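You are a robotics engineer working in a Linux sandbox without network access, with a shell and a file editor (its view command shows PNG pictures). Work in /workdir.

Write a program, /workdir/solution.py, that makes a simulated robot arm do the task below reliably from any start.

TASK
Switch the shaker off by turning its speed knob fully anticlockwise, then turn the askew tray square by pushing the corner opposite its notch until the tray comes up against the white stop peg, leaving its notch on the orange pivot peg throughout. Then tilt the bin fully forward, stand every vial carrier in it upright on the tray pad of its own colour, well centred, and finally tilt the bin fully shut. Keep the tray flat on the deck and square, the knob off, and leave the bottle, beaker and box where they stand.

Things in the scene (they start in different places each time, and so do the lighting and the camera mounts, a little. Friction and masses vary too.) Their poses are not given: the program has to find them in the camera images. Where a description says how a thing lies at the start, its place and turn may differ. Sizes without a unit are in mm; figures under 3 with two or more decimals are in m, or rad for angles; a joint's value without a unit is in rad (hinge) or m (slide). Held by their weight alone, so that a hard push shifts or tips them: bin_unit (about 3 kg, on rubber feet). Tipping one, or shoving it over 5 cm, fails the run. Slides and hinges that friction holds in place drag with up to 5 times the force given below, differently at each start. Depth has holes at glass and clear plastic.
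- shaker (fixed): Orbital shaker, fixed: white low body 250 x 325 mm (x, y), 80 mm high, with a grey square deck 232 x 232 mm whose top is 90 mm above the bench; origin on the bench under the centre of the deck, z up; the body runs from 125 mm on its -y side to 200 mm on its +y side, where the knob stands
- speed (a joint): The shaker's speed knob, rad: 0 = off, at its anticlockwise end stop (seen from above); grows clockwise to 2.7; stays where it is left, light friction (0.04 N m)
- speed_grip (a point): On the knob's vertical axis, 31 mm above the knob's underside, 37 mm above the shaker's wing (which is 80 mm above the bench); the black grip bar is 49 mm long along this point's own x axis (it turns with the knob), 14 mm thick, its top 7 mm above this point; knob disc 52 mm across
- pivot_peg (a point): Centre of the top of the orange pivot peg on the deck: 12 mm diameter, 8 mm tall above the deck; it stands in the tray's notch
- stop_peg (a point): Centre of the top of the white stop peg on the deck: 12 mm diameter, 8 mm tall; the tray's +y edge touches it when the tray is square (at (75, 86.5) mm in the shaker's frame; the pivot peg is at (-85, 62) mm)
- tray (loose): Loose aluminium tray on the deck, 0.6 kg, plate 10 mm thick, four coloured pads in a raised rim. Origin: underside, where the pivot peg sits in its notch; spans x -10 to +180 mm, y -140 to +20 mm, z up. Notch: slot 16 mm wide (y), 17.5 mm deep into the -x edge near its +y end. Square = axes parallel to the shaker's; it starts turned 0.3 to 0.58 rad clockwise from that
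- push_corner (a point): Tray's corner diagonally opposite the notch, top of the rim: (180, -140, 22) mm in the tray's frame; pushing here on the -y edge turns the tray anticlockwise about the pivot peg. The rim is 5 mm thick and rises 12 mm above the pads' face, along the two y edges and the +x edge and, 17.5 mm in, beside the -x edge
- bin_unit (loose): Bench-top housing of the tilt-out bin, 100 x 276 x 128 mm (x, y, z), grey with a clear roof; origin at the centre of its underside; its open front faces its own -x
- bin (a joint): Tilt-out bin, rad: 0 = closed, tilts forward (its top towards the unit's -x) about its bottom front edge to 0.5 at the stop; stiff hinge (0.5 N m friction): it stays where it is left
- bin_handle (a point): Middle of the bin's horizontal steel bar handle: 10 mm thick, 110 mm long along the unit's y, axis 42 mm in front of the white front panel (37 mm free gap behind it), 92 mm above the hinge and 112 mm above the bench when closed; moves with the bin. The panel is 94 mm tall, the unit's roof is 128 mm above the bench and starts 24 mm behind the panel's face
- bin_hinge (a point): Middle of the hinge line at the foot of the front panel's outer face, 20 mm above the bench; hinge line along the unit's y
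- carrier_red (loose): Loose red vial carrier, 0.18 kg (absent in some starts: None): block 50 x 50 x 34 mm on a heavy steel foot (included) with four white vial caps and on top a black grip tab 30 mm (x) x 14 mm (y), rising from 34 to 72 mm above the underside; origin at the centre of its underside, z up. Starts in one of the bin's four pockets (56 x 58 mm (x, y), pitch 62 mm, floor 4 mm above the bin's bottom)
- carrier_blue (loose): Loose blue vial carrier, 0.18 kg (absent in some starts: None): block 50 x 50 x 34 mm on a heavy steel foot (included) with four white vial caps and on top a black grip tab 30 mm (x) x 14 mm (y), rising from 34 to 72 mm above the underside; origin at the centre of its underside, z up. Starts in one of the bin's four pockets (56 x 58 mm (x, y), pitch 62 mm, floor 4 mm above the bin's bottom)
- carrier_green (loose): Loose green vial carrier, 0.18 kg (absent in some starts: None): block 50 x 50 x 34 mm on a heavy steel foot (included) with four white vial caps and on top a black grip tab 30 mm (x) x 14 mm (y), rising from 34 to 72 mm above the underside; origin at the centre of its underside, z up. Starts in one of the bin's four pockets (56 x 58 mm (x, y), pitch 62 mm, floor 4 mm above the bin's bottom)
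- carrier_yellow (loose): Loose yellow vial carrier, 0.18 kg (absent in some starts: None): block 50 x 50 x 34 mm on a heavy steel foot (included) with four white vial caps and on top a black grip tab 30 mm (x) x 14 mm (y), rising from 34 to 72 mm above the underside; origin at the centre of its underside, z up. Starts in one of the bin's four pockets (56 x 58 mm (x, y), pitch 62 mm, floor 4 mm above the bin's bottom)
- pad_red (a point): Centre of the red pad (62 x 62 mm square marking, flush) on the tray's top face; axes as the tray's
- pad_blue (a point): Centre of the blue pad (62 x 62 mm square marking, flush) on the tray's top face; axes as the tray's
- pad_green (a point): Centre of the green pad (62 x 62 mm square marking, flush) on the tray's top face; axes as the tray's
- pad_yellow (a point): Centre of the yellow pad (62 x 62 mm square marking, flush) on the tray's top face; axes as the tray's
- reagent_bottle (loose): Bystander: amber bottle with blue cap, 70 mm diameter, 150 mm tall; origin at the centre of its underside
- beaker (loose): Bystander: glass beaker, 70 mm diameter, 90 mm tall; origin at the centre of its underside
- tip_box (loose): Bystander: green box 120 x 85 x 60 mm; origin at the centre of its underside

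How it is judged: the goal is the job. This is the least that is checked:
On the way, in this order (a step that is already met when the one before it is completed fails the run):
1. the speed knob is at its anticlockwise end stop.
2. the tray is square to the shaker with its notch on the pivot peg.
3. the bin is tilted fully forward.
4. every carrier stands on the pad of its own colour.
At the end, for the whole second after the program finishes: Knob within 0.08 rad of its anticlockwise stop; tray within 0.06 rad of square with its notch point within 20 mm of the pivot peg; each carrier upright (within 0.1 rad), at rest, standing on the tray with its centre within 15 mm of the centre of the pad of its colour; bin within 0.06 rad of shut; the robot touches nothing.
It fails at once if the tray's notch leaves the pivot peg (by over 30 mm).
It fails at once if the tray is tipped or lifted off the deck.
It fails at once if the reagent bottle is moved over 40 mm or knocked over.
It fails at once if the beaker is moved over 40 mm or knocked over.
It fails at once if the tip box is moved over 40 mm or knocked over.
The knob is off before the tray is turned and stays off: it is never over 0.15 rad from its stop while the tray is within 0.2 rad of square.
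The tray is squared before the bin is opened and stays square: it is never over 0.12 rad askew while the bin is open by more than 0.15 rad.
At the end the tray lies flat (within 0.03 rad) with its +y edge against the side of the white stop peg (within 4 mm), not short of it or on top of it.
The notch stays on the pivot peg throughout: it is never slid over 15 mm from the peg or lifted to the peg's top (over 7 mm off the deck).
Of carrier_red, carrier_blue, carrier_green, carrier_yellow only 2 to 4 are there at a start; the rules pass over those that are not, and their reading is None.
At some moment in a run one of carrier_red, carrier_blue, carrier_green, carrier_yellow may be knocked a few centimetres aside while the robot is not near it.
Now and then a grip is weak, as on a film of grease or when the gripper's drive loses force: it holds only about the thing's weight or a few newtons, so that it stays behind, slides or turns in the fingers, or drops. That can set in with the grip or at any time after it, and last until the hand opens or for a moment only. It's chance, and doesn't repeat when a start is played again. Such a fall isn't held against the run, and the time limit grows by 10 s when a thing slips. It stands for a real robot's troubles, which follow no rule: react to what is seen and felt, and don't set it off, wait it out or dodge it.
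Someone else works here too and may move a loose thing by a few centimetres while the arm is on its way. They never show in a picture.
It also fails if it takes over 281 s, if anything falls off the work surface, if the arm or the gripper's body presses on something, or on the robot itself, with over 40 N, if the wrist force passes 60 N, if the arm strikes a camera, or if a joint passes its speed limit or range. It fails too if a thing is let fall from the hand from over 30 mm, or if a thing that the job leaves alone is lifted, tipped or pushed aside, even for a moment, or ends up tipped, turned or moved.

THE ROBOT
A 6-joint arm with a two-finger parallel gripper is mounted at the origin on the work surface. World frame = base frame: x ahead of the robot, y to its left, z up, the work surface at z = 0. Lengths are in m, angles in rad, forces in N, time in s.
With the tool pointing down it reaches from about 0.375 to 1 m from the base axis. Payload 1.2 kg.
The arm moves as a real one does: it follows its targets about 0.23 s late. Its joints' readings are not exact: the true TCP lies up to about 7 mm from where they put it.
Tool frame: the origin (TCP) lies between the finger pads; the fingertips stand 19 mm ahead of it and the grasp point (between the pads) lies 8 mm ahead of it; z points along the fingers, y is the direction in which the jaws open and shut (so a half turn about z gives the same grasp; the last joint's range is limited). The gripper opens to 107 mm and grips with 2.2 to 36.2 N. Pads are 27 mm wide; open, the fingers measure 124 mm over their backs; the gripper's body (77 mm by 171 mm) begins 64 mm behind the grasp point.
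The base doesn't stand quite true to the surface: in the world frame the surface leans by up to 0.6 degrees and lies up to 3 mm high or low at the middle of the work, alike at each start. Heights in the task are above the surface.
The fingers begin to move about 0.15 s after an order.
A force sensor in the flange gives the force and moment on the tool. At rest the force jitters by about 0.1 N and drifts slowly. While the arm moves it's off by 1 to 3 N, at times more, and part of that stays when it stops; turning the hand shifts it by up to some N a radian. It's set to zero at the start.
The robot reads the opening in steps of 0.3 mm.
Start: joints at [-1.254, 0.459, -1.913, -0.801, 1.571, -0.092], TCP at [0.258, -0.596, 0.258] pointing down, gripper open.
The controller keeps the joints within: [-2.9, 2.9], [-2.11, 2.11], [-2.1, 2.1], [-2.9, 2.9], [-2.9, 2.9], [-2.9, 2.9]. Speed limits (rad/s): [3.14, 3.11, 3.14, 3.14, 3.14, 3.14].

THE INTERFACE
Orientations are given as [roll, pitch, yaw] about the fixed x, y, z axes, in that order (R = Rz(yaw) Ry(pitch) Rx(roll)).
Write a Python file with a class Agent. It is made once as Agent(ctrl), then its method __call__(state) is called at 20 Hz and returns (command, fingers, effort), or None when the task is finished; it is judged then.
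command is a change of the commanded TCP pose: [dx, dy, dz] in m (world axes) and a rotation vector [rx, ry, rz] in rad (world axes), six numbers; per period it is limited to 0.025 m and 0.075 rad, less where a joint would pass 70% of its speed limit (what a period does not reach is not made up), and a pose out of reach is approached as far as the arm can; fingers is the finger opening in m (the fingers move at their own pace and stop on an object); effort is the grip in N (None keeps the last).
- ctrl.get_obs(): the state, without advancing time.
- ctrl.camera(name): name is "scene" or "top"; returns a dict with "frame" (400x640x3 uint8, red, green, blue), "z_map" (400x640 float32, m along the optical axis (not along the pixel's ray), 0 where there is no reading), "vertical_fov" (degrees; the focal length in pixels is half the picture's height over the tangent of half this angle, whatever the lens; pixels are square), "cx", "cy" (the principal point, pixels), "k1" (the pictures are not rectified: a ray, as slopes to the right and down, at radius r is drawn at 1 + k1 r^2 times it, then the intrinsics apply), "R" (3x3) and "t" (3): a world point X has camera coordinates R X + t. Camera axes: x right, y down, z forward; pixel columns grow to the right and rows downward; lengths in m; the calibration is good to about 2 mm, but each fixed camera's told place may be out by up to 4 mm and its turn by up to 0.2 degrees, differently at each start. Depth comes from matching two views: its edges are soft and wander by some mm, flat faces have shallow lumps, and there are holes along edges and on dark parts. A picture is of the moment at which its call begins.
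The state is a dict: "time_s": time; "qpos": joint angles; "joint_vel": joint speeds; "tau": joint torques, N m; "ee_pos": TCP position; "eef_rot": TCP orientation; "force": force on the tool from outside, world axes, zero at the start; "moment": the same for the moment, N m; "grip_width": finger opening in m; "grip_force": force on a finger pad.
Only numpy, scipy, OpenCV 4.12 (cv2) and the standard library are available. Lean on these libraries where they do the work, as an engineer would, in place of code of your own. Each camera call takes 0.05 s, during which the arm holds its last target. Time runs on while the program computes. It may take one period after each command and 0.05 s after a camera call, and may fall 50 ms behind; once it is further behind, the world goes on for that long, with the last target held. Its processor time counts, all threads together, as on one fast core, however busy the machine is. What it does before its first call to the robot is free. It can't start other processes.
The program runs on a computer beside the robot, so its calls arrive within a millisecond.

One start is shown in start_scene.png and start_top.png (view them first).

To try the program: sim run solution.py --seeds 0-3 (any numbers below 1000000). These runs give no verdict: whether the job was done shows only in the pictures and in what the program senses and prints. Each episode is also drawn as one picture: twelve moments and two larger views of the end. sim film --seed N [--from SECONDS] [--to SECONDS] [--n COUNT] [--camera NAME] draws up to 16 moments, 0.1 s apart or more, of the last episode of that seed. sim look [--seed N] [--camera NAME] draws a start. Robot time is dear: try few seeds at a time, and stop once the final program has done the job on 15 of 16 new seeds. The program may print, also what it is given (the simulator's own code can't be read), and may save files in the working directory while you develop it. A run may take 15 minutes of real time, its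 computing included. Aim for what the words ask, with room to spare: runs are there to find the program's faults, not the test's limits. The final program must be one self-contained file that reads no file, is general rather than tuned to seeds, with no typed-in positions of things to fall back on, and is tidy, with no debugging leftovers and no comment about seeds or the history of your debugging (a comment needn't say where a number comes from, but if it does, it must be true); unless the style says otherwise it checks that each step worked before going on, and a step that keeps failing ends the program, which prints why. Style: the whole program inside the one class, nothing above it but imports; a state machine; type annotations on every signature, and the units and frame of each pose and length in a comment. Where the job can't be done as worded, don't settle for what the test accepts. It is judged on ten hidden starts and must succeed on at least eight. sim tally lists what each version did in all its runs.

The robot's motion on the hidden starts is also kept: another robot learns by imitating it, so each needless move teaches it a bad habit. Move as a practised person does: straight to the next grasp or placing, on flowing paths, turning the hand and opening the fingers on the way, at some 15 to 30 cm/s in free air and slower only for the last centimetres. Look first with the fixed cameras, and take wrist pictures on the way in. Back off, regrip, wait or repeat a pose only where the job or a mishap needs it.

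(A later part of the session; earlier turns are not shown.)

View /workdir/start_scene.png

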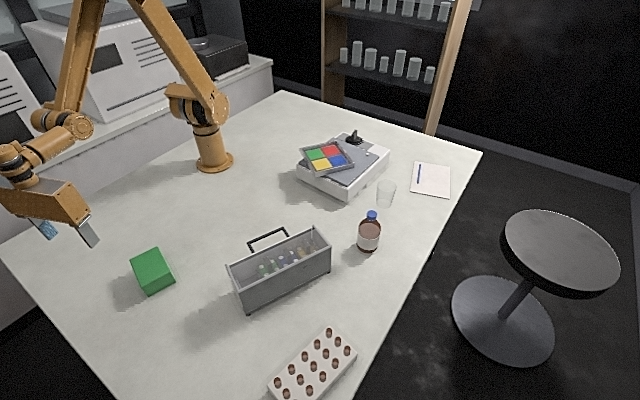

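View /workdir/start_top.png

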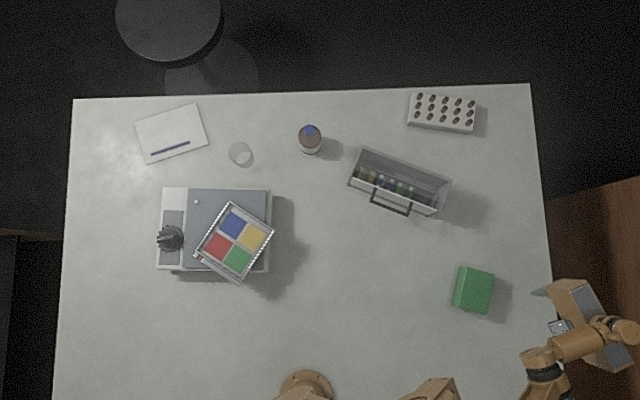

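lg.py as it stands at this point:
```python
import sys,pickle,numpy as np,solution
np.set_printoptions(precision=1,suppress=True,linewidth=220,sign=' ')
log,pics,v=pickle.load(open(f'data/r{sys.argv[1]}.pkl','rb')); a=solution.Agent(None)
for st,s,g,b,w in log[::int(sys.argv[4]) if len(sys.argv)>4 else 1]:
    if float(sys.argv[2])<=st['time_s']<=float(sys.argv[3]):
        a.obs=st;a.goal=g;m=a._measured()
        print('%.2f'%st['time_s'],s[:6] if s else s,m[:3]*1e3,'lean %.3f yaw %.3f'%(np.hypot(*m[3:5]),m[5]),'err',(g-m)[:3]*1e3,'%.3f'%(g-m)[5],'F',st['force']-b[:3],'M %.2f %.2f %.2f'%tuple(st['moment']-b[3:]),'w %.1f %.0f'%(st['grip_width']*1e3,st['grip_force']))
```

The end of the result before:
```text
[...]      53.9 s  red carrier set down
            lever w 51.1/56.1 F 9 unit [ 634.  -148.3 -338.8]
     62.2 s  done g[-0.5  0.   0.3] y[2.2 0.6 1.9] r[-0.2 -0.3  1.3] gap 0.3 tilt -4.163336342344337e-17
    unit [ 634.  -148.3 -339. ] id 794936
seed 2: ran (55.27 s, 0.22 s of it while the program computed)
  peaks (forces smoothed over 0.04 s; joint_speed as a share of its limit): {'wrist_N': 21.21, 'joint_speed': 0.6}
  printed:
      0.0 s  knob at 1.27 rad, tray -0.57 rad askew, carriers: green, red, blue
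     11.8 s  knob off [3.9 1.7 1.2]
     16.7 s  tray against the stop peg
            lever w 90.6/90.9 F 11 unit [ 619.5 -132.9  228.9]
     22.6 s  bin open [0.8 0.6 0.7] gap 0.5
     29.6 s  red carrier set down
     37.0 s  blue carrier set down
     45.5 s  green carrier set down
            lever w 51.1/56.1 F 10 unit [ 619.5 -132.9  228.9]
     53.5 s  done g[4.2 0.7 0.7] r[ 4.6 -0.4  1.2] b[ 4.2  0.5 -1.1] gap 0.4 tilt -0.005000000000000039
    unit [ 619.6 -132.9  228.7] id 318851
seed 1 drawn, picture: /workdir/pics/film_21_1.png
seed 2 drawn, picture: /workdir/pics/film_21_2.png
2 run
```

View /workdir/pics/film_21_2.png

```bash
cd /workdir; python3 lg.py 2 47.3 52 2|cut -c1-150; python3 lg.py 2 19.2 22.8 2|cut -c1-150;python3 lg.py 2 6.2 12 2|cut -c1-150
```

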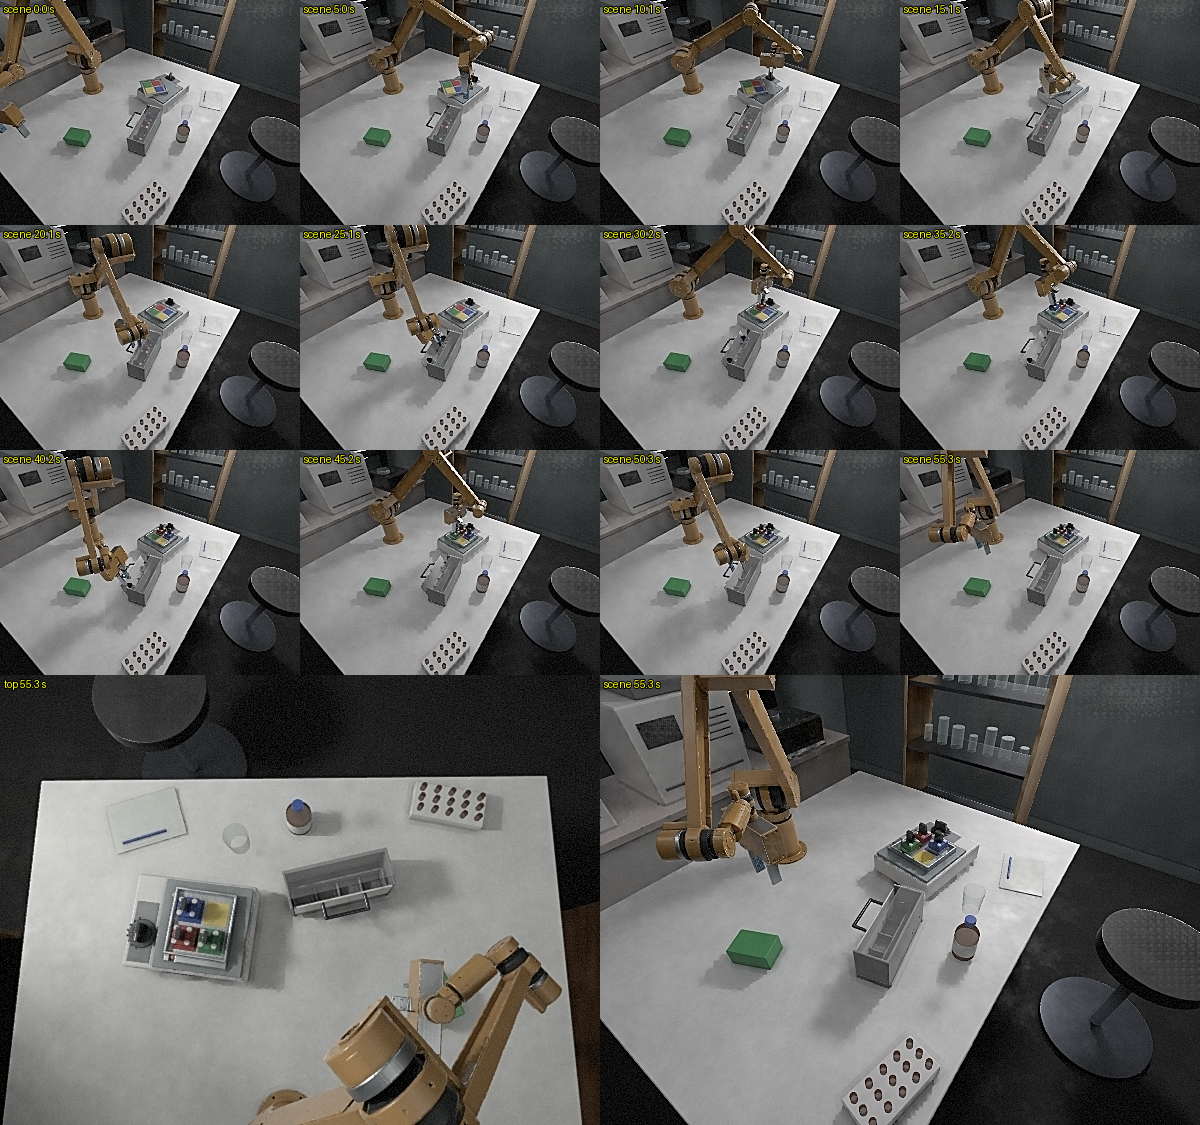

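```text
47.35 shut_b [538.4 -40.6 204.9] lean 0.220 yaw 4.343 err [ 21.7 -64.  -12. ] 0.375 F [ 0.9 -0.7 -1.2] M 0.03 -0.14 -0.02 w 106.9 0
47.45 shut_b [546.2 -64.3 201.4] lean 0.243 yaw 4.479 err [ 21.4 -63.1 -14.1] 0.369 F [ 1.5  0.5  1.1] M 0.03 -0.13 -0.02 w 106.9 0
47.55 shut_b [553.9 -87.7 197.5] lean 0.266 yaw 4.614 err [ 19.  -55.7 -23.8] 0.328 F [ 1.   0.4  1.1] M 0.04 -0.13 -0.01 w 106.9 0
47.65 shut_b [ 561.4 -110.6  192.1] lean 0.289 yaw 4.742 err [ 11.5 -32.9 -36.7] 0.199 F [ 1.4  0.6  1.7] M -0.00 -0.13 -0.04 w 106.9 0
47.75 shut_b [ 566.9 -128.6  182. ] lean 0.306 yaw 4.836 err [  6.  -14.8 -37.9] 0.105 F [ 0.6 -1.2  1.1] M -0.04 -0.11 -0.06 w 106.9 0
47.85 shut_b [ 569.6 -138.2  168.3] lean 0.315 yaw 4.889 err [  3.3  -5.3 -27.6] 0.052 F [ 2.3  0.2  1.2] M 0.00 -0.12 -0.04 w 106.9 0
48.00 shut_b [ 571.2 -143.2  152. ] lean 0.319 yaw 4.924 err [  1.7  -0.3 -17.3] 0.018 F [ 1.8 -0.2  0.2] M 0.01 -0.08 -0.04 w 106.9 0
48.10 shut_b [ 571.7 -143.9  145.4] lean 0.321 yaw 4.933 err [  1.2   0.5 -14.6] 0.008 F [ 2.3 -0.3  1.1] M 0.03 -0.09 -0.02 w 106.9 0
48.20 shut_b [ 571.9 -144.3  139.7] lean 0.322 yaw 4.937 err [  1.    0.9 -12.8] 0.004 F [ 1.4  0.3  0.1] M 0.03 -0.07 -0.02 w 106.9 0
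48.30 shut_b [ 571.9 -144.4  134.6] lean 0.322 yaw 4.939 err [  1.    1.  -11.5] 0.003 F [ 1.7  0.6  1.1] M 0.03 -0.08 -0.03 w 106.9 0
48.40 shut_b [ 571.8 -144.6  130. ] lean 0.321 yaw 4.939 err [  1.    1.2 -10.5] 0.002 F [ 2.5  0.5  1.3] M 0.03 -0.08 -0.03 w 106.9 0
48.50 shut_b [ 571.8 -144.7  125.9] lean 0.321 yaw 4.939 err [ 1.1  1.2 -9.6] 0.002 F [ 2.2  0.4  1.2] M 0.03 -0.08 -0.02 w 106.9 0
48.60 shut_b [ 571.7 -144.8  122.1] lean 0.321 yaw 4.939 err [ 1.1  1.3 -8.5] 0.002 F [ 2.   0.3  0.3] M 0.02 -0.07 -0.01 w 106.9 0
48.70 shut_b [ 571.7 -144.8  118.5] lean 0.321 yaw 4.939 err [ 1.2  1.4 -7.3] 0.002 F [ 1.8  0.7  0.6] M 0.03 -0.08 -0.03 w 106.9 0
48.80 shut_b [ 571.7 -144.8  115.5] lean 0.321 yaw 4.939 err [ 1.2  1.4 -6.4] 0.002 F [ 2.2  0.3  0.5] M 0.02 -0.08 -0.02 w 106.9 0
48.90 shut_b [ 571.8 -144.7  113.7] lean 0.322 yaw 4.939 err [ 0.7  0.2 -0.8] 0.000 F [-3.  -2.2 15.7] M 0.00 -1.29 -0.21 w 106.9 8
49.00 shut_b [ 571.8 -144.8  113.6] lean 0.323 yaw 4.939 err [ 2.   0.5 -0.2] 0.000 F [-5.1 -0.2 17.4] M 0.34 -1.16 0.03 w 106.9 9
49.10 shut_b [ 571.8 -144.8  113.7] lean 0.322 yaw 4.939 err [ 3.4  0.9  0.2] 0.000 F [-4.3  1.6 15. ] M 0.58 -0.99 0.23 w 106.9 7
49.20 shut_b [ 572.2 -144.7  114. ] lean 0.321 yaw 4.939 err [ 4.4  1.1  0.4] 0.000 F [-3.1  3.3  9. ] M 0.72 -0.55 0.38 w 106.0 4
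49.30 shut_b [ 573.4 -144.5  114.5] lean 0.320 yaw 4.939 err [ 4.5  1.2  0.5] 0.000 F [-1.6  3.3  7.4] M 0.74 -0.60 0.40 w 103.2 4
49.40 shut_b [ 574.7 -144.2  115. ] lean 0.318 yaw 4.939 err [ 4.5  1.2  0.4] -0.000 F [-1.4  3.2  7.5] M 0.76 -0.66 0.38 w 100.1 4
49.50 shut_b [ 575.9 -143.9  115.6] lean 0.315 yaw 4.939 err [ 4.7  1.3  0.2] -0.000 F [-2.5  2.5  8.1] M 0.70 -0.72 0.39 w 97.3 12
49.60 shut_b [ 577.  -143.7  116.2] lean 0.311 yaw 4.939 err [ 5.   1.3 -0.1] 0.000 F [-2.3  2.9  8.6] M 0.72 -0.55 0.35 w 94.6 11
49.70 shut_b [ 578.2 -143.4  116.8] lean 0.308 yaw 4.938 err [ 5.2  1.4 -0.4] 0.001 F [-2.8  3.2  9.7] M 0.71 -0.43 0.30 w 91.5 11
49.80 shut_b [ 579.3 -143.2  117.4] lean 0.305 yaw 4.938 err [ 5.4  1.5 -0.6] 0.001 F [-3.6  2.8 10.6] M 0.66 -0.30 0.25 w 88.4 11
49.90 shut_b [ 580.5 -142.9  117.9] lean 0.304 yaw 4.937 err [ 5.7  1.5 -0.9] 0.002 F [-4.   2.6 12.3] M 0.68 -0.15 0.20 w 85.3 10
50.00 shut_b [ 581.6 -142.6  118.4] lean 0.303 yaw 4.937 err [ 6.   1.6 -1.1] 0.002 F [-4.6  2.1 13.3] M 0.64 0.02 0.19 w 82.5 10
50.10 shut_b [ 582.8 -142.4  118.8] lean 0.304 yaw 4.937 err [ 6.3  1.7 -1.3] 0.002 F [-5.4  1.8 13.9] M 0.67 0.08 0.23 w 79.5 10
50.20 shut_b [ 584.  -142.1  119.2] lean 0.306 yaw 4.937 err [ 6.5  1.7 -1.5] 0.002 F [-5.3  1.6 14.1] M 0.56 0.12 0.24 w 76.4 10
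50.30 shut_b [ 585.3 -141.8  119.5] lean 0.310 yaw 4.937 err [ 6.7  1.8 -1.6] 0.002 F [-5.8  1.4 16.7] M 0.49 0.04 0.20 w 73.3 11
50.40 shut_b [ 586.8 -141.5  119.7] lean 0.316 yaw 4.937 err [ 6.7  1.8 -1.7] 0.002 F [-6.8  1.3 19.3] M 0.53 -0.03 0.29 w 70.5 11
50.50 shut_b [ 588.3 -141.2  119.9] lean 0.324 yaw 4.937 err [ 6.3  1.8 -1.8] 0.002 F [-7.7  0.8 19.1] M 0.41 0.17 0.26 w 67.5 11
50.60 shut_b [ 589.8 -140.8  120. ] lean 0.335 yaw 4.937 err [ 5.5  1.5 -1.8] 0.002 F [-7.6  0.4 18.3] M 0.30 0.22 0.19 w 64.4 11
50.70 shut_b [ 591.3 -140.5  120.2] lean 0.347 yaw 4.937 err [ 4.7  1.4 -1.9] 0.002 F [-6.3  0.1 18.3] M 0.36 0.03 0.18 w 61.3 10
50.80 shut_b [ 592.6 -140.2  120.3] lean 0.357 yaw 4.937 err [ 4.3  1.3 -2. ] 0.002 F [-5.8  0.7 18.7] M 0.38 -0.11 0.11 w 58.8 10
50.90 shut_b [ 593.4 -140.   120.3] lean 0.367 yaw 4.937 err [ 4.2  1.2 -2. ] 0.002 F [-5.6  1.  18.8] M 0.35 -0.09 0.14 w 57.3 10
51.00 shut_b [ 594.1 -139.8  120.2] lean 0.377 yaw 4.937 err [ 4.2  1.2 -1.9] 0.002 F [-6.1  0.8 18.6] M 0.34 -0.05 0.15 w 56.1 10
51.10 shut_b [ 594.9 -139.7  120.2] lean 0.388 yaw 4.937 err [ 3.8  1.2 -1.9] 0.002 F [-6.1  0.2 18.5] M 0.33 -0.09 0.16 w 54.5 9
51.20 shut_b [ 595.7 -139.5  120.2] lean 0.400 yaw 4.937 err [ 3.   1.  -1.8] 0.002 F [-6.2  0.4 17. ] M 0.34 -0.11 0.17 w 53.0 9
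51.30 shut_b [ 596.  -139.4  120.2] lean 0.408 yaw 4.937 err [ 2.7  0.9 -1.8] 0.002 F [-6.8  0.2 17.2] M 0.28 -0.04 0.14 w 51.7 13
51.40 shut_b [ 595.8 -139.5  120.2] lean 0.410 yaw 4.936 err [ 0.  0.  2.] 0.000 F [-8.2 -0.4 17.6] M 0.24 0.10 0.19 w 51.1 19
51.50 shut_b [ 595.7 -139.5  120.3] lean 0.411 yaw 4.936 err [ 0.1  0.   2. ] 0.000 F [-7.8  0.1 15.2] M 0.30 0.21 0.20 w 50.8 16
51.60 inspec [ 595.8 -140.2  120. ] lean 0.411 yaw 4.936 err [-2.   0.3  7.1] 0.001 F [-0.6 -0.4 -0.8] M -0.04 0.05 -0.01 w 55.4 0
51.70 inspec [ 595.1 -140.6  120.3] lean 0.408 yaw 4.935 err [-5.6 -0.3 18.3] 0.002 F [-0.3 -0.  -0.1] M -0.01 0.05 0.00 w 62.2 0
51.80 inspec [ 593.2 -140.9  123.5] lean 0.406 yaw 4.934 err [-8.9 -1.1 31.2] 0.002 F [-0.3  0.4 -1.2] M -0.02 0.05 -0.01 w 63.1 0
51.90 inspec [ 590.  -141.7  132. ] lean 0.404 yaw 4.934 err [-12.7  -2.3  41.5] 0.000 F [-0.2  0.6 -0.4] M -0.02 0.05 -0.00 w 63.1 0
52.00 inspec [ 585.9 -142.9  145.5] lean 0.405 yaw 4.934 err [-27.5 -10.1  38.9] -0.019 F [-0.1  1.  -0.7] M -0.00 0.03 -0.01 w 63.1 0
19.25 open_b [ 565.9 -146.2  116.6] lean 0.205 yaw 4.939 err [  3.4   2.  -10.4] 0.002 F [-0.6 -0.2  0.9] M -0.04 0.14 -0.00 w 32.0 0
19.35 open_b [ 566.7 -146.   112.6] lean 0.205 yaw 4.939 err [  3.3   2.  -10.2] 0.002 F [-0.5 -0.5  0.7] M -0.02 0.15 -0.01 w 32.0 0
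19.45 open_b [ 567.5 -145.8  108.7] lean 0.204 yaw 4.939 err [ 2.6  1.8 -6.4] 0.002 F [-0.2  0.1  0.5] M -0.05 0.14 -0.01 w 32.0 0
19.55 open_b [ 568.1 -145.6  105.2] lean 0.204 yaw 4.939 err [ 2.   1.6 -2.9] 0.002 F [-0.6 -0.1  0.4] M -0.04 0.15 -0.01 w 32.0 0
19.65 open_b [ 568.5 -145.5  103.2] lean 0.204 yaw 4.940 err [ 1.6  1.4 -0.9] 0.002 F [-0.4 -0.1  0.4] M -0.03 0.13 -0.00 w 32.0 0
19.75 open_b [ 568.7 -145.5  102.5] lean 0.204 yaw 4.939 err [ 1.4  1.5 -0.2] 0.002 F [-0.1 -0.1  0.2] M 0.00 0.01 0.01 w 32.0 0
19.85 open_b [ 568.8 -145.5  102.3] lean 0.205 yaw 4.939 err [ 1.2  1.5 -0. ] 0.002 F [-0.  -0.3  0.1] M 0.00 -0.00 0.01 w 32.0 0
19.95 open_b [ 568.9 -145.5  102.2] lean 0.205 yaw 4.939 err [ 1.2  1.5  0.1] 0.002 F [ 0.4 -0.1  0.1] M 0.01 0.01 0.01 w 32.0 0
20.05 open_b [ 568.9 -145.5  102.1] lean 0.205 yaw 4.939 err [ 1.2  1.4  0.2] 0.002 F [ 0.2 -0.3  0.3] M -0.02 0.01 0.01 w 34.2 0
20.15 open_b [ 568.9 -145.5  102. ] lean 0.204 yaw 4.939 err [-0.   1.2 -0.3] 0.002 F [ 0.2  0.  -0.2] M -0.00 0.02 0.01 w 37.3 0
20.25 open_b [ 569.2 -145.5  101.6] lean 0.206 yaw 4.940 err [-1.5  0.9 -0.6] 0.002 F [ 0.6  0.1  0.4] M -0.00 -0.02 -0.00 w 40.3 0
20.35 open_b [ 568.9 -145.1  100.7] lean 0.213 yaw 4.941 err [-2.2  0.2 -0.3] 0.001 F [ 4.9 -0.3  6.2] M -0.03 -0.86 0.01 w 43.1 3
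20.45 open_b [ 568.1 -145.4  100.5] lean 0.221 yaw 4.941 err [-2.2  0.2 -0.7] 0.000 F [ 5.2  0.7  0.8] M -0.03 -0.50 0.08 w 45.9 10
20.55 open_b [ 566.9 -145.7   99.9] lean 0.231 yaw 4.941 err [-1.8  0.4 -0.9] 0.001 F [ 5.9  1.1 -1.1] M 0.05 -0.51 0.13 w 49.0 10
20.65 open_b [ 565.8 -145.9   99.3] lean 0.241 yaw 4.941 err [-1.3  0.5 -1.1] 0.001 F [ 5.6  1.9 -1.5] M 0.09 -0.45 0.21 w 52.1 10
20.75 open_b [ 564.6 -146.2   98.6] lean 0.252 yaw 4.940 err [-0.9  0.7 -1.4] 0.001 F [ 4.8  2.1 -1.7] M 0.06 -0.27 0.26 w 54.8 10
20.85 open_b [ 563.5 -146.5   97.9] lean 0.262 yaw 4.940 err [-0.6  0.8 -1.6] 0.001 F [ 3.9  1.5 -1.8] M 0.04 -0.04 0.34 w 57.9 10
20.95 open_b [ 562.5 -146.8   97.1] lean 0.274 yaw 4.940 err [-0.4  0.9 -1.7] 0.002 F [ 2.8  1.3 -1.6] M -0.04 0.23 0.42 w 61.0 11
21.05 open_b [ 561.4 -147.    96.3] lean 0.285 yaw 4.939 err [-0.2  1.  -1.9] 0.002 F [ 1.   1.8 -0.8] M -0.13 0.52 0.50 w 64.1 11
21.15 open_b [ 560.4 -147.3   95.4] lean 0.298 yaw 4.939 err [-0.2  1.2 -2.1] 0.002 F [-1.   0.5 -0.7] M -0.26 0.85 0.60 w 66.8 11
21.25 open_b [ 559.4 -147.5   94.5] lean 0.311 yaw 4.939 err [-0.3  1.2 -2.2] 0.003 F [-2.6  0.4 -0. ] M -0.36 1.14 0.67 w 69.9 12
21.35 open_b [ 558.5 -147.7   93.6] lean 0.324 yaw 4.938 err [-0.6  1.2 -2.4] 0.003 F [-3.8 -0.1  0.6] M -0.45 1.39 0.67 w 73.0 12
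21.45 open_b [ 557.5 -147.9   92.5] lean 0.338 yaw 4.938 err [-0.8  1.1 -2.5] 0.003 F [-4.8 -0.8  0.7] M -0.49 1.50 0.60 w 76.1 12
21.55 open_b [ 556.6 -148.1   91.4] lean 0.353 yaw 4.938 err [-1.   1.1 -2.6] 0.003 F [-3.6 -0.4  0.6] M -0.47 1.44 0.60 w 78.8 11
21.65 open_b [ 555.7 -148.3   90.3] lean 0.368 yaw 4.938 err [-0.8  1.2 -2. ] 0.004 F [-4.2 -0.7  1.1] M -0.48 1.48 0.49 w 81.9 11
21.75 open_b [ 554.8 -148.5   89.2] lean 0.382 yaw 4.938 err [-0.6  1.2 -1.5] 0.003 F [-4.1 -0.4 -0.7] M -0.46 1.52 0.47 w 85.0 12
21.85 open_b [ 554.1 -148.7   88.2] lean 0.393 yaw 4.938 err [-0.5  1.2 -1.1] 0.003 F [-4.7 -1.6 -2.6] M -0.48 1.40 0.48 w 87.8 15
21.95 open_b [ 553.5 -148.8   87.4] lean 0.402 yaw 4.938 err [-0.6  1.2 -1. ] 0.003 F [-3.3 -0.9 -2.8] M -0.44 1.31 0.48 w 89.6 14
22.05 open_b [ 553.1 -148.9   87.1] lean 0.410 yaw 4.939 err [ 0.  0.  0.] 0.000 F [ 0.7 -0.4 -0.1] M -0.61 1.64 0.44 w 90.6 36
22.15 open_b [ 552.6 -149.1   86.9] lean 0.416 yaw 4.939 err [ 0.5  0.1  0.2] 0.000 F [ 0.6  1.  -0.2] M -0.44 1.50 0.51 w 90.6 36
22.25 open_b [ 553.  -149.1   87.3] lean 0.417 yaw 4.937 err [-0.6 -0.   1.5] 0.002 F [ 1.8  2.1  5. ] M 0.30 -0.28 0.07 w 88.1 1
22.35 open_b [ 553.1 -150.5   87.5] lean 0.414 yaw 4.936 err [-4.   0.6  9.3] 0.003 F [ 0.3  0.1  0.2] M -0.04 0.13 0.00 w 78.2 0
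22.45 open_b [ 552.  -150.5   88.2] lean 0.409 yaw 4.936 err [-8.5 -0.7 21.9] 0.003 F [ 0.2  0.1 -0.4] M -0.02 0.12 0.01 w 76.7 0
22.55 take_o [ 549.4 -150.7   92.9] lean 0.406 yaw 4.937 err [-11.5  -1.3  30.3] -0.011 F [ 0.7 -0.2 -1.2] M -0.01 0.12 0.01 w 76.7 0
22.65 take_o [ 545.5 -151.7  102.3] lean 0.405 yaw 4.935 err [-14.1   0.9  36.4] -0.124 F [-0.  -0.2 -0.3] M -0.03 0.11 -0.00 w 76.7 0
22.75 take_o [ 540.5 -152.6  114.8] lean 0.406 yaw 4.912 err [-12.9   3.9  33. ] -0.241 F [-0.4 -0.3 -0.4] M -0.02 0.13 0.01 w 72.1 0
6.25 fold_w [ 664.2  196.   230.6] lean 0.575 yaw 4.421 err [-42.2  60.1 -18.9] 0.158 F [-0.9 -1.9  0.7] M 0.20 0.31 0.02 w 40.0 0
6.35 fold_w [ 649.3  218.4  223.3] lean 0.516 yaw 4.480 err [-45.6  58.1 -17.2] 0.152 F [-0.9  1.2  0.6] M 0.16 0.30 0.04 w 40.0 0
6.45 fold_w [ 633.3  240.2  216.7] lean 0.457 yaw 4.536 err [-49.   56.  -15.5] 0.146 F [ 0.2 -0.8  1.2] M 0.15 0.28 0.02 w 40.0 0
6.55 fold_w [ 616.2  261.2  210.9] lean 0.398 yaw 4.590 err [-52.4  53.3 -13.5] 0.140 F [ 0.8 -0.7 -0.1] M 0.12 0.25 0.03 w 40.0 0
6.65 fold_w [ 597.7  281.3  205.5] lean 0.338 yaw 4.643 err [-54.6  49.9 -10.9] 0.132 F [-0.6 -1.6 -1.2] M 0.10 0.20 0.01 w 40.0 0
6.75 fold_w [ 578.   300.4  201. ] lean 0.277 yaw 4.692 err [-54.7  46.   -8.5] 0.122 F [ 1.1 -0.1  0.2] M 0.08 0.17 0.02 w 40.0 0
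6.85 fold_w [ 557.8  318.   197.5] lean 0.218 yaw 4.739 err [-52.6  41.9  -9. ] 0.112 F [ 0.7 -0.7  0.9] M 0.06 0.14 -0.01 w 40.0 0
6.95 fold_w [ 537.9  334.1  194.5] lean 0.161 yaw 4.782 err [-46.9  36.3 -15.6] 0.097 F [ 0.3 -0.5  0.5] M 0.05 0.12 0.01 w 40.0 0
7.05 fold_w [ 519.4  348.6  190.8] lean 0.110 yaw 4.820 err [-35.8  27.4 -25.1] 0.073 F [-0.1 -0.   0.4] M 0.05 0.08 0.02 w 40.0 0
7.15 fold_w [ 503.7  360.5  184. ] lean 0.066 yaw 4.852 err [-22.4  17.1 -30.7] 0.046 F [ 0.8 -0.2  1.4] M 0.04 0.07 0.01 w 40.0 0
7.25 turn_k [ 492.3  368.4  173.7] lean 0.034 yaw 4.874 err [-11.1   9.4 -29.4] 0.024 F [-0.8 -0.6  0.7] M 0.05 0.05 0.01 w 40.0 0
7.35 turn_k [ 485.9  372.7  161.7] lean 0.016 yaw 4.886 err [ -4.7   5.1 -25.4] 0.012 F [-0.9  0.3  0. ] M 0.03 0.03 0.00 w 40.0 0
7.45 turn_k [ 482.8  374.5  151.2] lean 0.009 yaw 4.892 err [ -1.6   3.3 -22.6] 0.007 F [-0.1 -0.7  0.1] M 0.01 0.02 -0.00 w 40.0 0
7.55 turn_k [ 481.4  375.4  142.4] lean 0.007 yaw 4.894 err [ -0.2   2.4 -20.9] 0.004 F [ 0.1 -0.6  0.6] M 0.01 0.01 0.01 w 40.0 0
7.65 turn_k [ 480.9  375.8  134.4] lean 0.007 yaw 4.895 err [  0.3   2.  -19.1] 0.003 F [-0.4 -0.8  0.3] M 0.00 -0.01 -0.01 w 40.0 0
7.75 turn_k [ 480.5  376.   126.9] lean 0.007 yaw 4.896 err [  0.7   1.8 -15.7] 0.002 F [-0.3 -0.3 -0.4] M 0.01 0.01 0.01 w 40.0 0
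7.85 turn_k [ 480.2  376.2  120.2] lean 0.007 yaw 4.897 err [  0.9   1.6 -11.8] 0.002 F [-0.6 -0.7  0.1] M 0.01 0.01 0.00 w 40.0 0
7.95 turn_k [ 480.1  376.2  114.9] lean 0.007 yaw 4.897 err [ 1.1  1.6 -8.8] 0.002 F [-0.5 -0.6  0.4] M 0.01 0.00 0.01 w 40.0 0
8.05 turn_k [ 480.1  376.3  111. ] lean 0.007 yaw 4.897 err [ 1.1  1.5 -7. ] 0.002 F [-0.  -0.2  0.6] M 0.01 0.01 0.01 w 40.0 0
8.15 turn_k [ 480.1  376.4  108.1] lean 0.007 yaw 4.897 err [ 1.1  1.5 -6. ] 0.002 F [ 0.2 -0.5  0.6] M 0.02 0.00 0.01 w 40.0 0
8.25 turn_k [ 480.   376.4  105.6] lean 0.007 yaw 4.897 err [ 1.2  1.4 -5.5] 0.001 F [-0.4 -0.1  0.4] M 0.02 0.01 0.00 w 40.0 0
8.35 turn_k [ 480.   376.4  103.4] lean 0.007 yaw 4.897 err [ 1.2  1.4 -5.2] 0.001 F [-0.  -0.2  0.6] M 0.01 0.01 0.01 w 40.0 0
8.45 turn_k [ 480.   376.4  101.3] lean 0.007 yaw 4.897 err [ 1.2  1.4 -5. ] 0.001 F [ 0.4 -0.7  0.1] M 0.01 0.02 0.01 w 40.0 0
8.55 turn_k [ 480.   376.4   99.4] lean 0.007 yaw 4.897 err [ 0.   0.   1.7] 0.000 F [ 1.3  0.4  6.9] M 0.25 -0.42 0.02 w 40.0 4
8.65 turn_k [ 480.   376.4   99.4] lean 0.007 yaw 4.897 err [-0.  -0.   4.1] -0.000 F [ 0.8 -0.2 10.8] M 0.17 -0.36 0.01 w 40.0 5
8.75 turn_k [ 480.   376.3   99.6] lean 0.007 yaw 4.897 err [-0.   0.1  3.9] -0.000 F [ 1.2  1.   3. ] M 0.36 -0.35 0.04 w 40.0 2
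8.85 turn_k [ 479.   375.4  100.1] lean 0.012 yaw 4.897 err [ 1.   0.9  3.4] 0.000 F [-0.1 -0.3  0.1] M 0.01 0.00 0.00 w 40.0 0
8.95 turn_k [ 478.7  375.1  101. ] lean 0.014 yaw 4.896 err [ 1.3  1.3  2.4] 0.001 F [-0.  -0.  -0.2] M 0.00 0.00 0.00 w 40.0 0
9.05 turn_k [ 478.6  375.   101.9] lean 0.014 yaw 4.896 err [ 1.4  1.4  1.5] 0.001 F [ 0.2 -0.4 -0. ] M 0.00 -0.02 -0.01 w 40.0 0
9.15 turn_k [ 478.7  374.9  102.4] lean 0.014 yaw 4.896 err [ 1.3  1.5  1. ] 0.001 F [ 0.1 -0.4 -0.2] M 0.01 -0.01 -0.00 w 35.4 0
9.25 turn_k [ 479.3  375.   102.6] lean 0.013 yaw 4.895 err [ 1.2  1.5  0.8] 0.002 F [ 18.6   7.5   4.1] M 1.40 -3.58 -0.12 w 17.2 9
9.35 turn_k [ 481.1  375.4  102.7] lean 0.010 yaw 4.895 err [-0.2  1.1  0.8] 0.002 F [ 7.6  1.7 -3.4] M 0.35 -1.63 0.01 w 13.9 25
9.45 turn_k [ 481.1  375.4  102.7] lean 0.010 yaw 4.895 err [ 0.1  1.2  0.8] 0.002 F [ 6.4  1.2 -5. ] M 0.25 -1.46 0.01 w 13.9 25
9.55 turn_k [ 481.1  375.4  102.6] lean 0.010 yaw 4.895 err [ 0.4  1.2  0.8] 0.002 F [ 5.3  1.  -5.3] M 0.22 -1.28 0.00 w 13.9 25
9.65 turn_k [ 481.1  375.5  102.6] lean 0.010 yaw 4.895 err [ 0.6  1.2  0.8] 0.057 F [ 4.4  0.3 -5.1] M 0.16 -1.11 -0.02 w 13.9 25
9.75 turn_k [ 481.1  375.4  102.6] lean 0.011 yaw 4.900 err [ 0.8  1.3  0.8] 0.162 F [ 4.9  0.2 -5.4] M 0.16 -1.20 -0.07 w 13.9 25
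9.85 turn_k [ 481.3  375.5  102.6] lean 0.011 yaw 4.939 err [ 0.8  1.2  0.8] 0.233 F [ 4.7  0.4 -5.3] M 0.15 -1.21 -0.08 w 13.9 25
9.95 turn_k [ 481.6  375.6  102.7] lean 0.010 yaw 5.011 err [ 0.8  1.1  0.7] 0.271 F [ 5.1  0.7 -5.8] M 0.18 -1.31 -0.08 w 13.9 25
10.05 turn_k [ 482.   375.7  102.7] lean 0.010 yaw 5.103 err [ 0.7  1.1  0.8] 0.289 F [ 6.6  1.7 -5.5] M 0.37 -1.53 -0.08 w 13.9 25
10.15 turn_k [ 482.5  375.9  102.7] lean 0.010 yaw 5.204 err [ 0.6  1.   0.7] 0.298 F [ 6.8  2.4 -6.5] M 0.51 -1.66 -0.08 w 13.9 25
10.25 turn_k [ 482.9  376.1  102.7] lean 0.010 yaw 5.310 err [ 0.5  0.9  0.8] 0.302 F [ 7.3  2.4 -6.3] M 0.66 -1.73 -0.10 w 13.9 25
10.35 turn_k [ 483.3  376.5  102.7] lean 0.009 yaw 5.419 err [ 0.5  0.8  0.8] 0.303 F [ 7.2  4.4 -6.5] M 0.82 -1.76 -0.10 w 13.9 25
10.45 turn_k [ 483.8  376.8  102.7] lean 0.009 yaw 5.528 err [ 0.4  0.8  0.8] 0.304 F [ 6.9  6.2 -6.5] M 1.11 -1.69 -0.11 w 13.9 25
10.55 turn_k [ 484.1  377.2  102.7] lean 0.008 yaw 5.638 err [ 0.4  0.7  0.8] 0.304 F [ 7.   7.6 -6.7] M 1.31 -1.63 -0.09 w 13.9 25
10.65 turn_k [ 484.4  377.6  102.6] lean 0.008 yaw 5.748 err [ 0.4  0.7  0.8] 0.274 F [ 6.9  8.1 -6.6] M 1.39 -1.57 -0.12 w 13.9 25
10.75 turn_k [ 484.7  378.1  102.7] lean 0.008 yaw 5.853 err [ 0.5  0.6  0.8] 0.219 F [ 5.7  7.9 -5.9] M 1.37 -1.39 -0.11 w 13.9 25
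10.85 turn_k [ 484.9  378.5  102.7] lean 0.008 yaw 5.943 err [ 0.5  0.6  0.7] 0.162 F [ 4.6  7.1 -5.6] M 1.36 -1.30 -0.11 w 13.9 25
10.95 turn_k [ 485.   378.8  102.7] lean 0.008 yaw 6.012 err [ 0.6  0.6  0.7] 0.118 F [ 4.3  6.9 -5.3] M 1.29 -1.21 -0.11 w 13.9 25
11.05 turn_k [ 485.   379.1  102.7] lean 0.007 yaw 6.062 err [ 0.7  0.7  0.7] 0.093 F [ 3.5  6.7 -5.2] M 1.20 -1.08 -0.08 w 13.9 25
11.15 turn_k [ 485.   379.2  102.7] lean 0.007 yaw 6.100 err [ 0.8  0.8  0.8] 0.081 F [ 2.7  6.  -5.9] M 1.06 -0.97 -0.09 w 13.9 25
11.25 turn_k [ 485.1  379.4  102.6] lean 0.007 yaw 6.131 err [ 0.9  1.   0.8] 0.075 F [ 1.7  5.3 -5.5] M 0.93 -0.85 -0.09 w 13.9 25
11.35 turn_k [ 485.1  379.5  102.7] lean 0.008 yaw 6.159 err [ 1.   1.1  0.8] 0.072 F [ 2.1  5.2 -5.8] M 1.03 -0.86 -0.09 w 13.9 25
11.45 turn_k [ 485.1  379.5  102.7] lean 0.008 yaw 6.182 err [ 0.  0.  0.] 0.000 F [ 1.7  5.4 -6.3] M 1.00 -0.85 -0.75 w 14.2 25
11.55 turn_k [ 485.1  379.5  102.7] lean 0.009 yaw 6.201 err [-0.  0. -0.] -0.019 F [ 2.1  6.  -5.2] M 1.01 -0.79 -0.86 w 14.5 26
11.65 turn_k [ 484.6  378.4  102.8] lean 0.013 yaw 6.200 err [ 0.5  1.1 -0.2] -0.017 F [-0.5  0.6  0.5] M 0.00 -0.00 -0.01 w 19.1 0
11.75 turn_k [ 483.6  377.7  102.6] lean 0.015 yaw 6.191 err [ 1.5  1.8  0. ] -0.009 F [ 0.2  1.2  0.3] M 0.01 -0.00 -0.01 w 33.0 0
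11.85 turn_k [ 483.8  377.7  102.5] lean 0.015 yaw 6.186 err [ 1.3  1.8  5.4] -0.004 F [ 0.2  1.2  0.6] M 0.01 0.00 0.01 w 35.7 0
11.95 turn_k [ 483.9  377.8  102.9] lean 0.015 yaw 6.183 err [  1.2   1.7  17.3] -0.001 F [ 0.1  1.1  0.7] M -0.00 -0.00 -0.01 w 36.0 0
```

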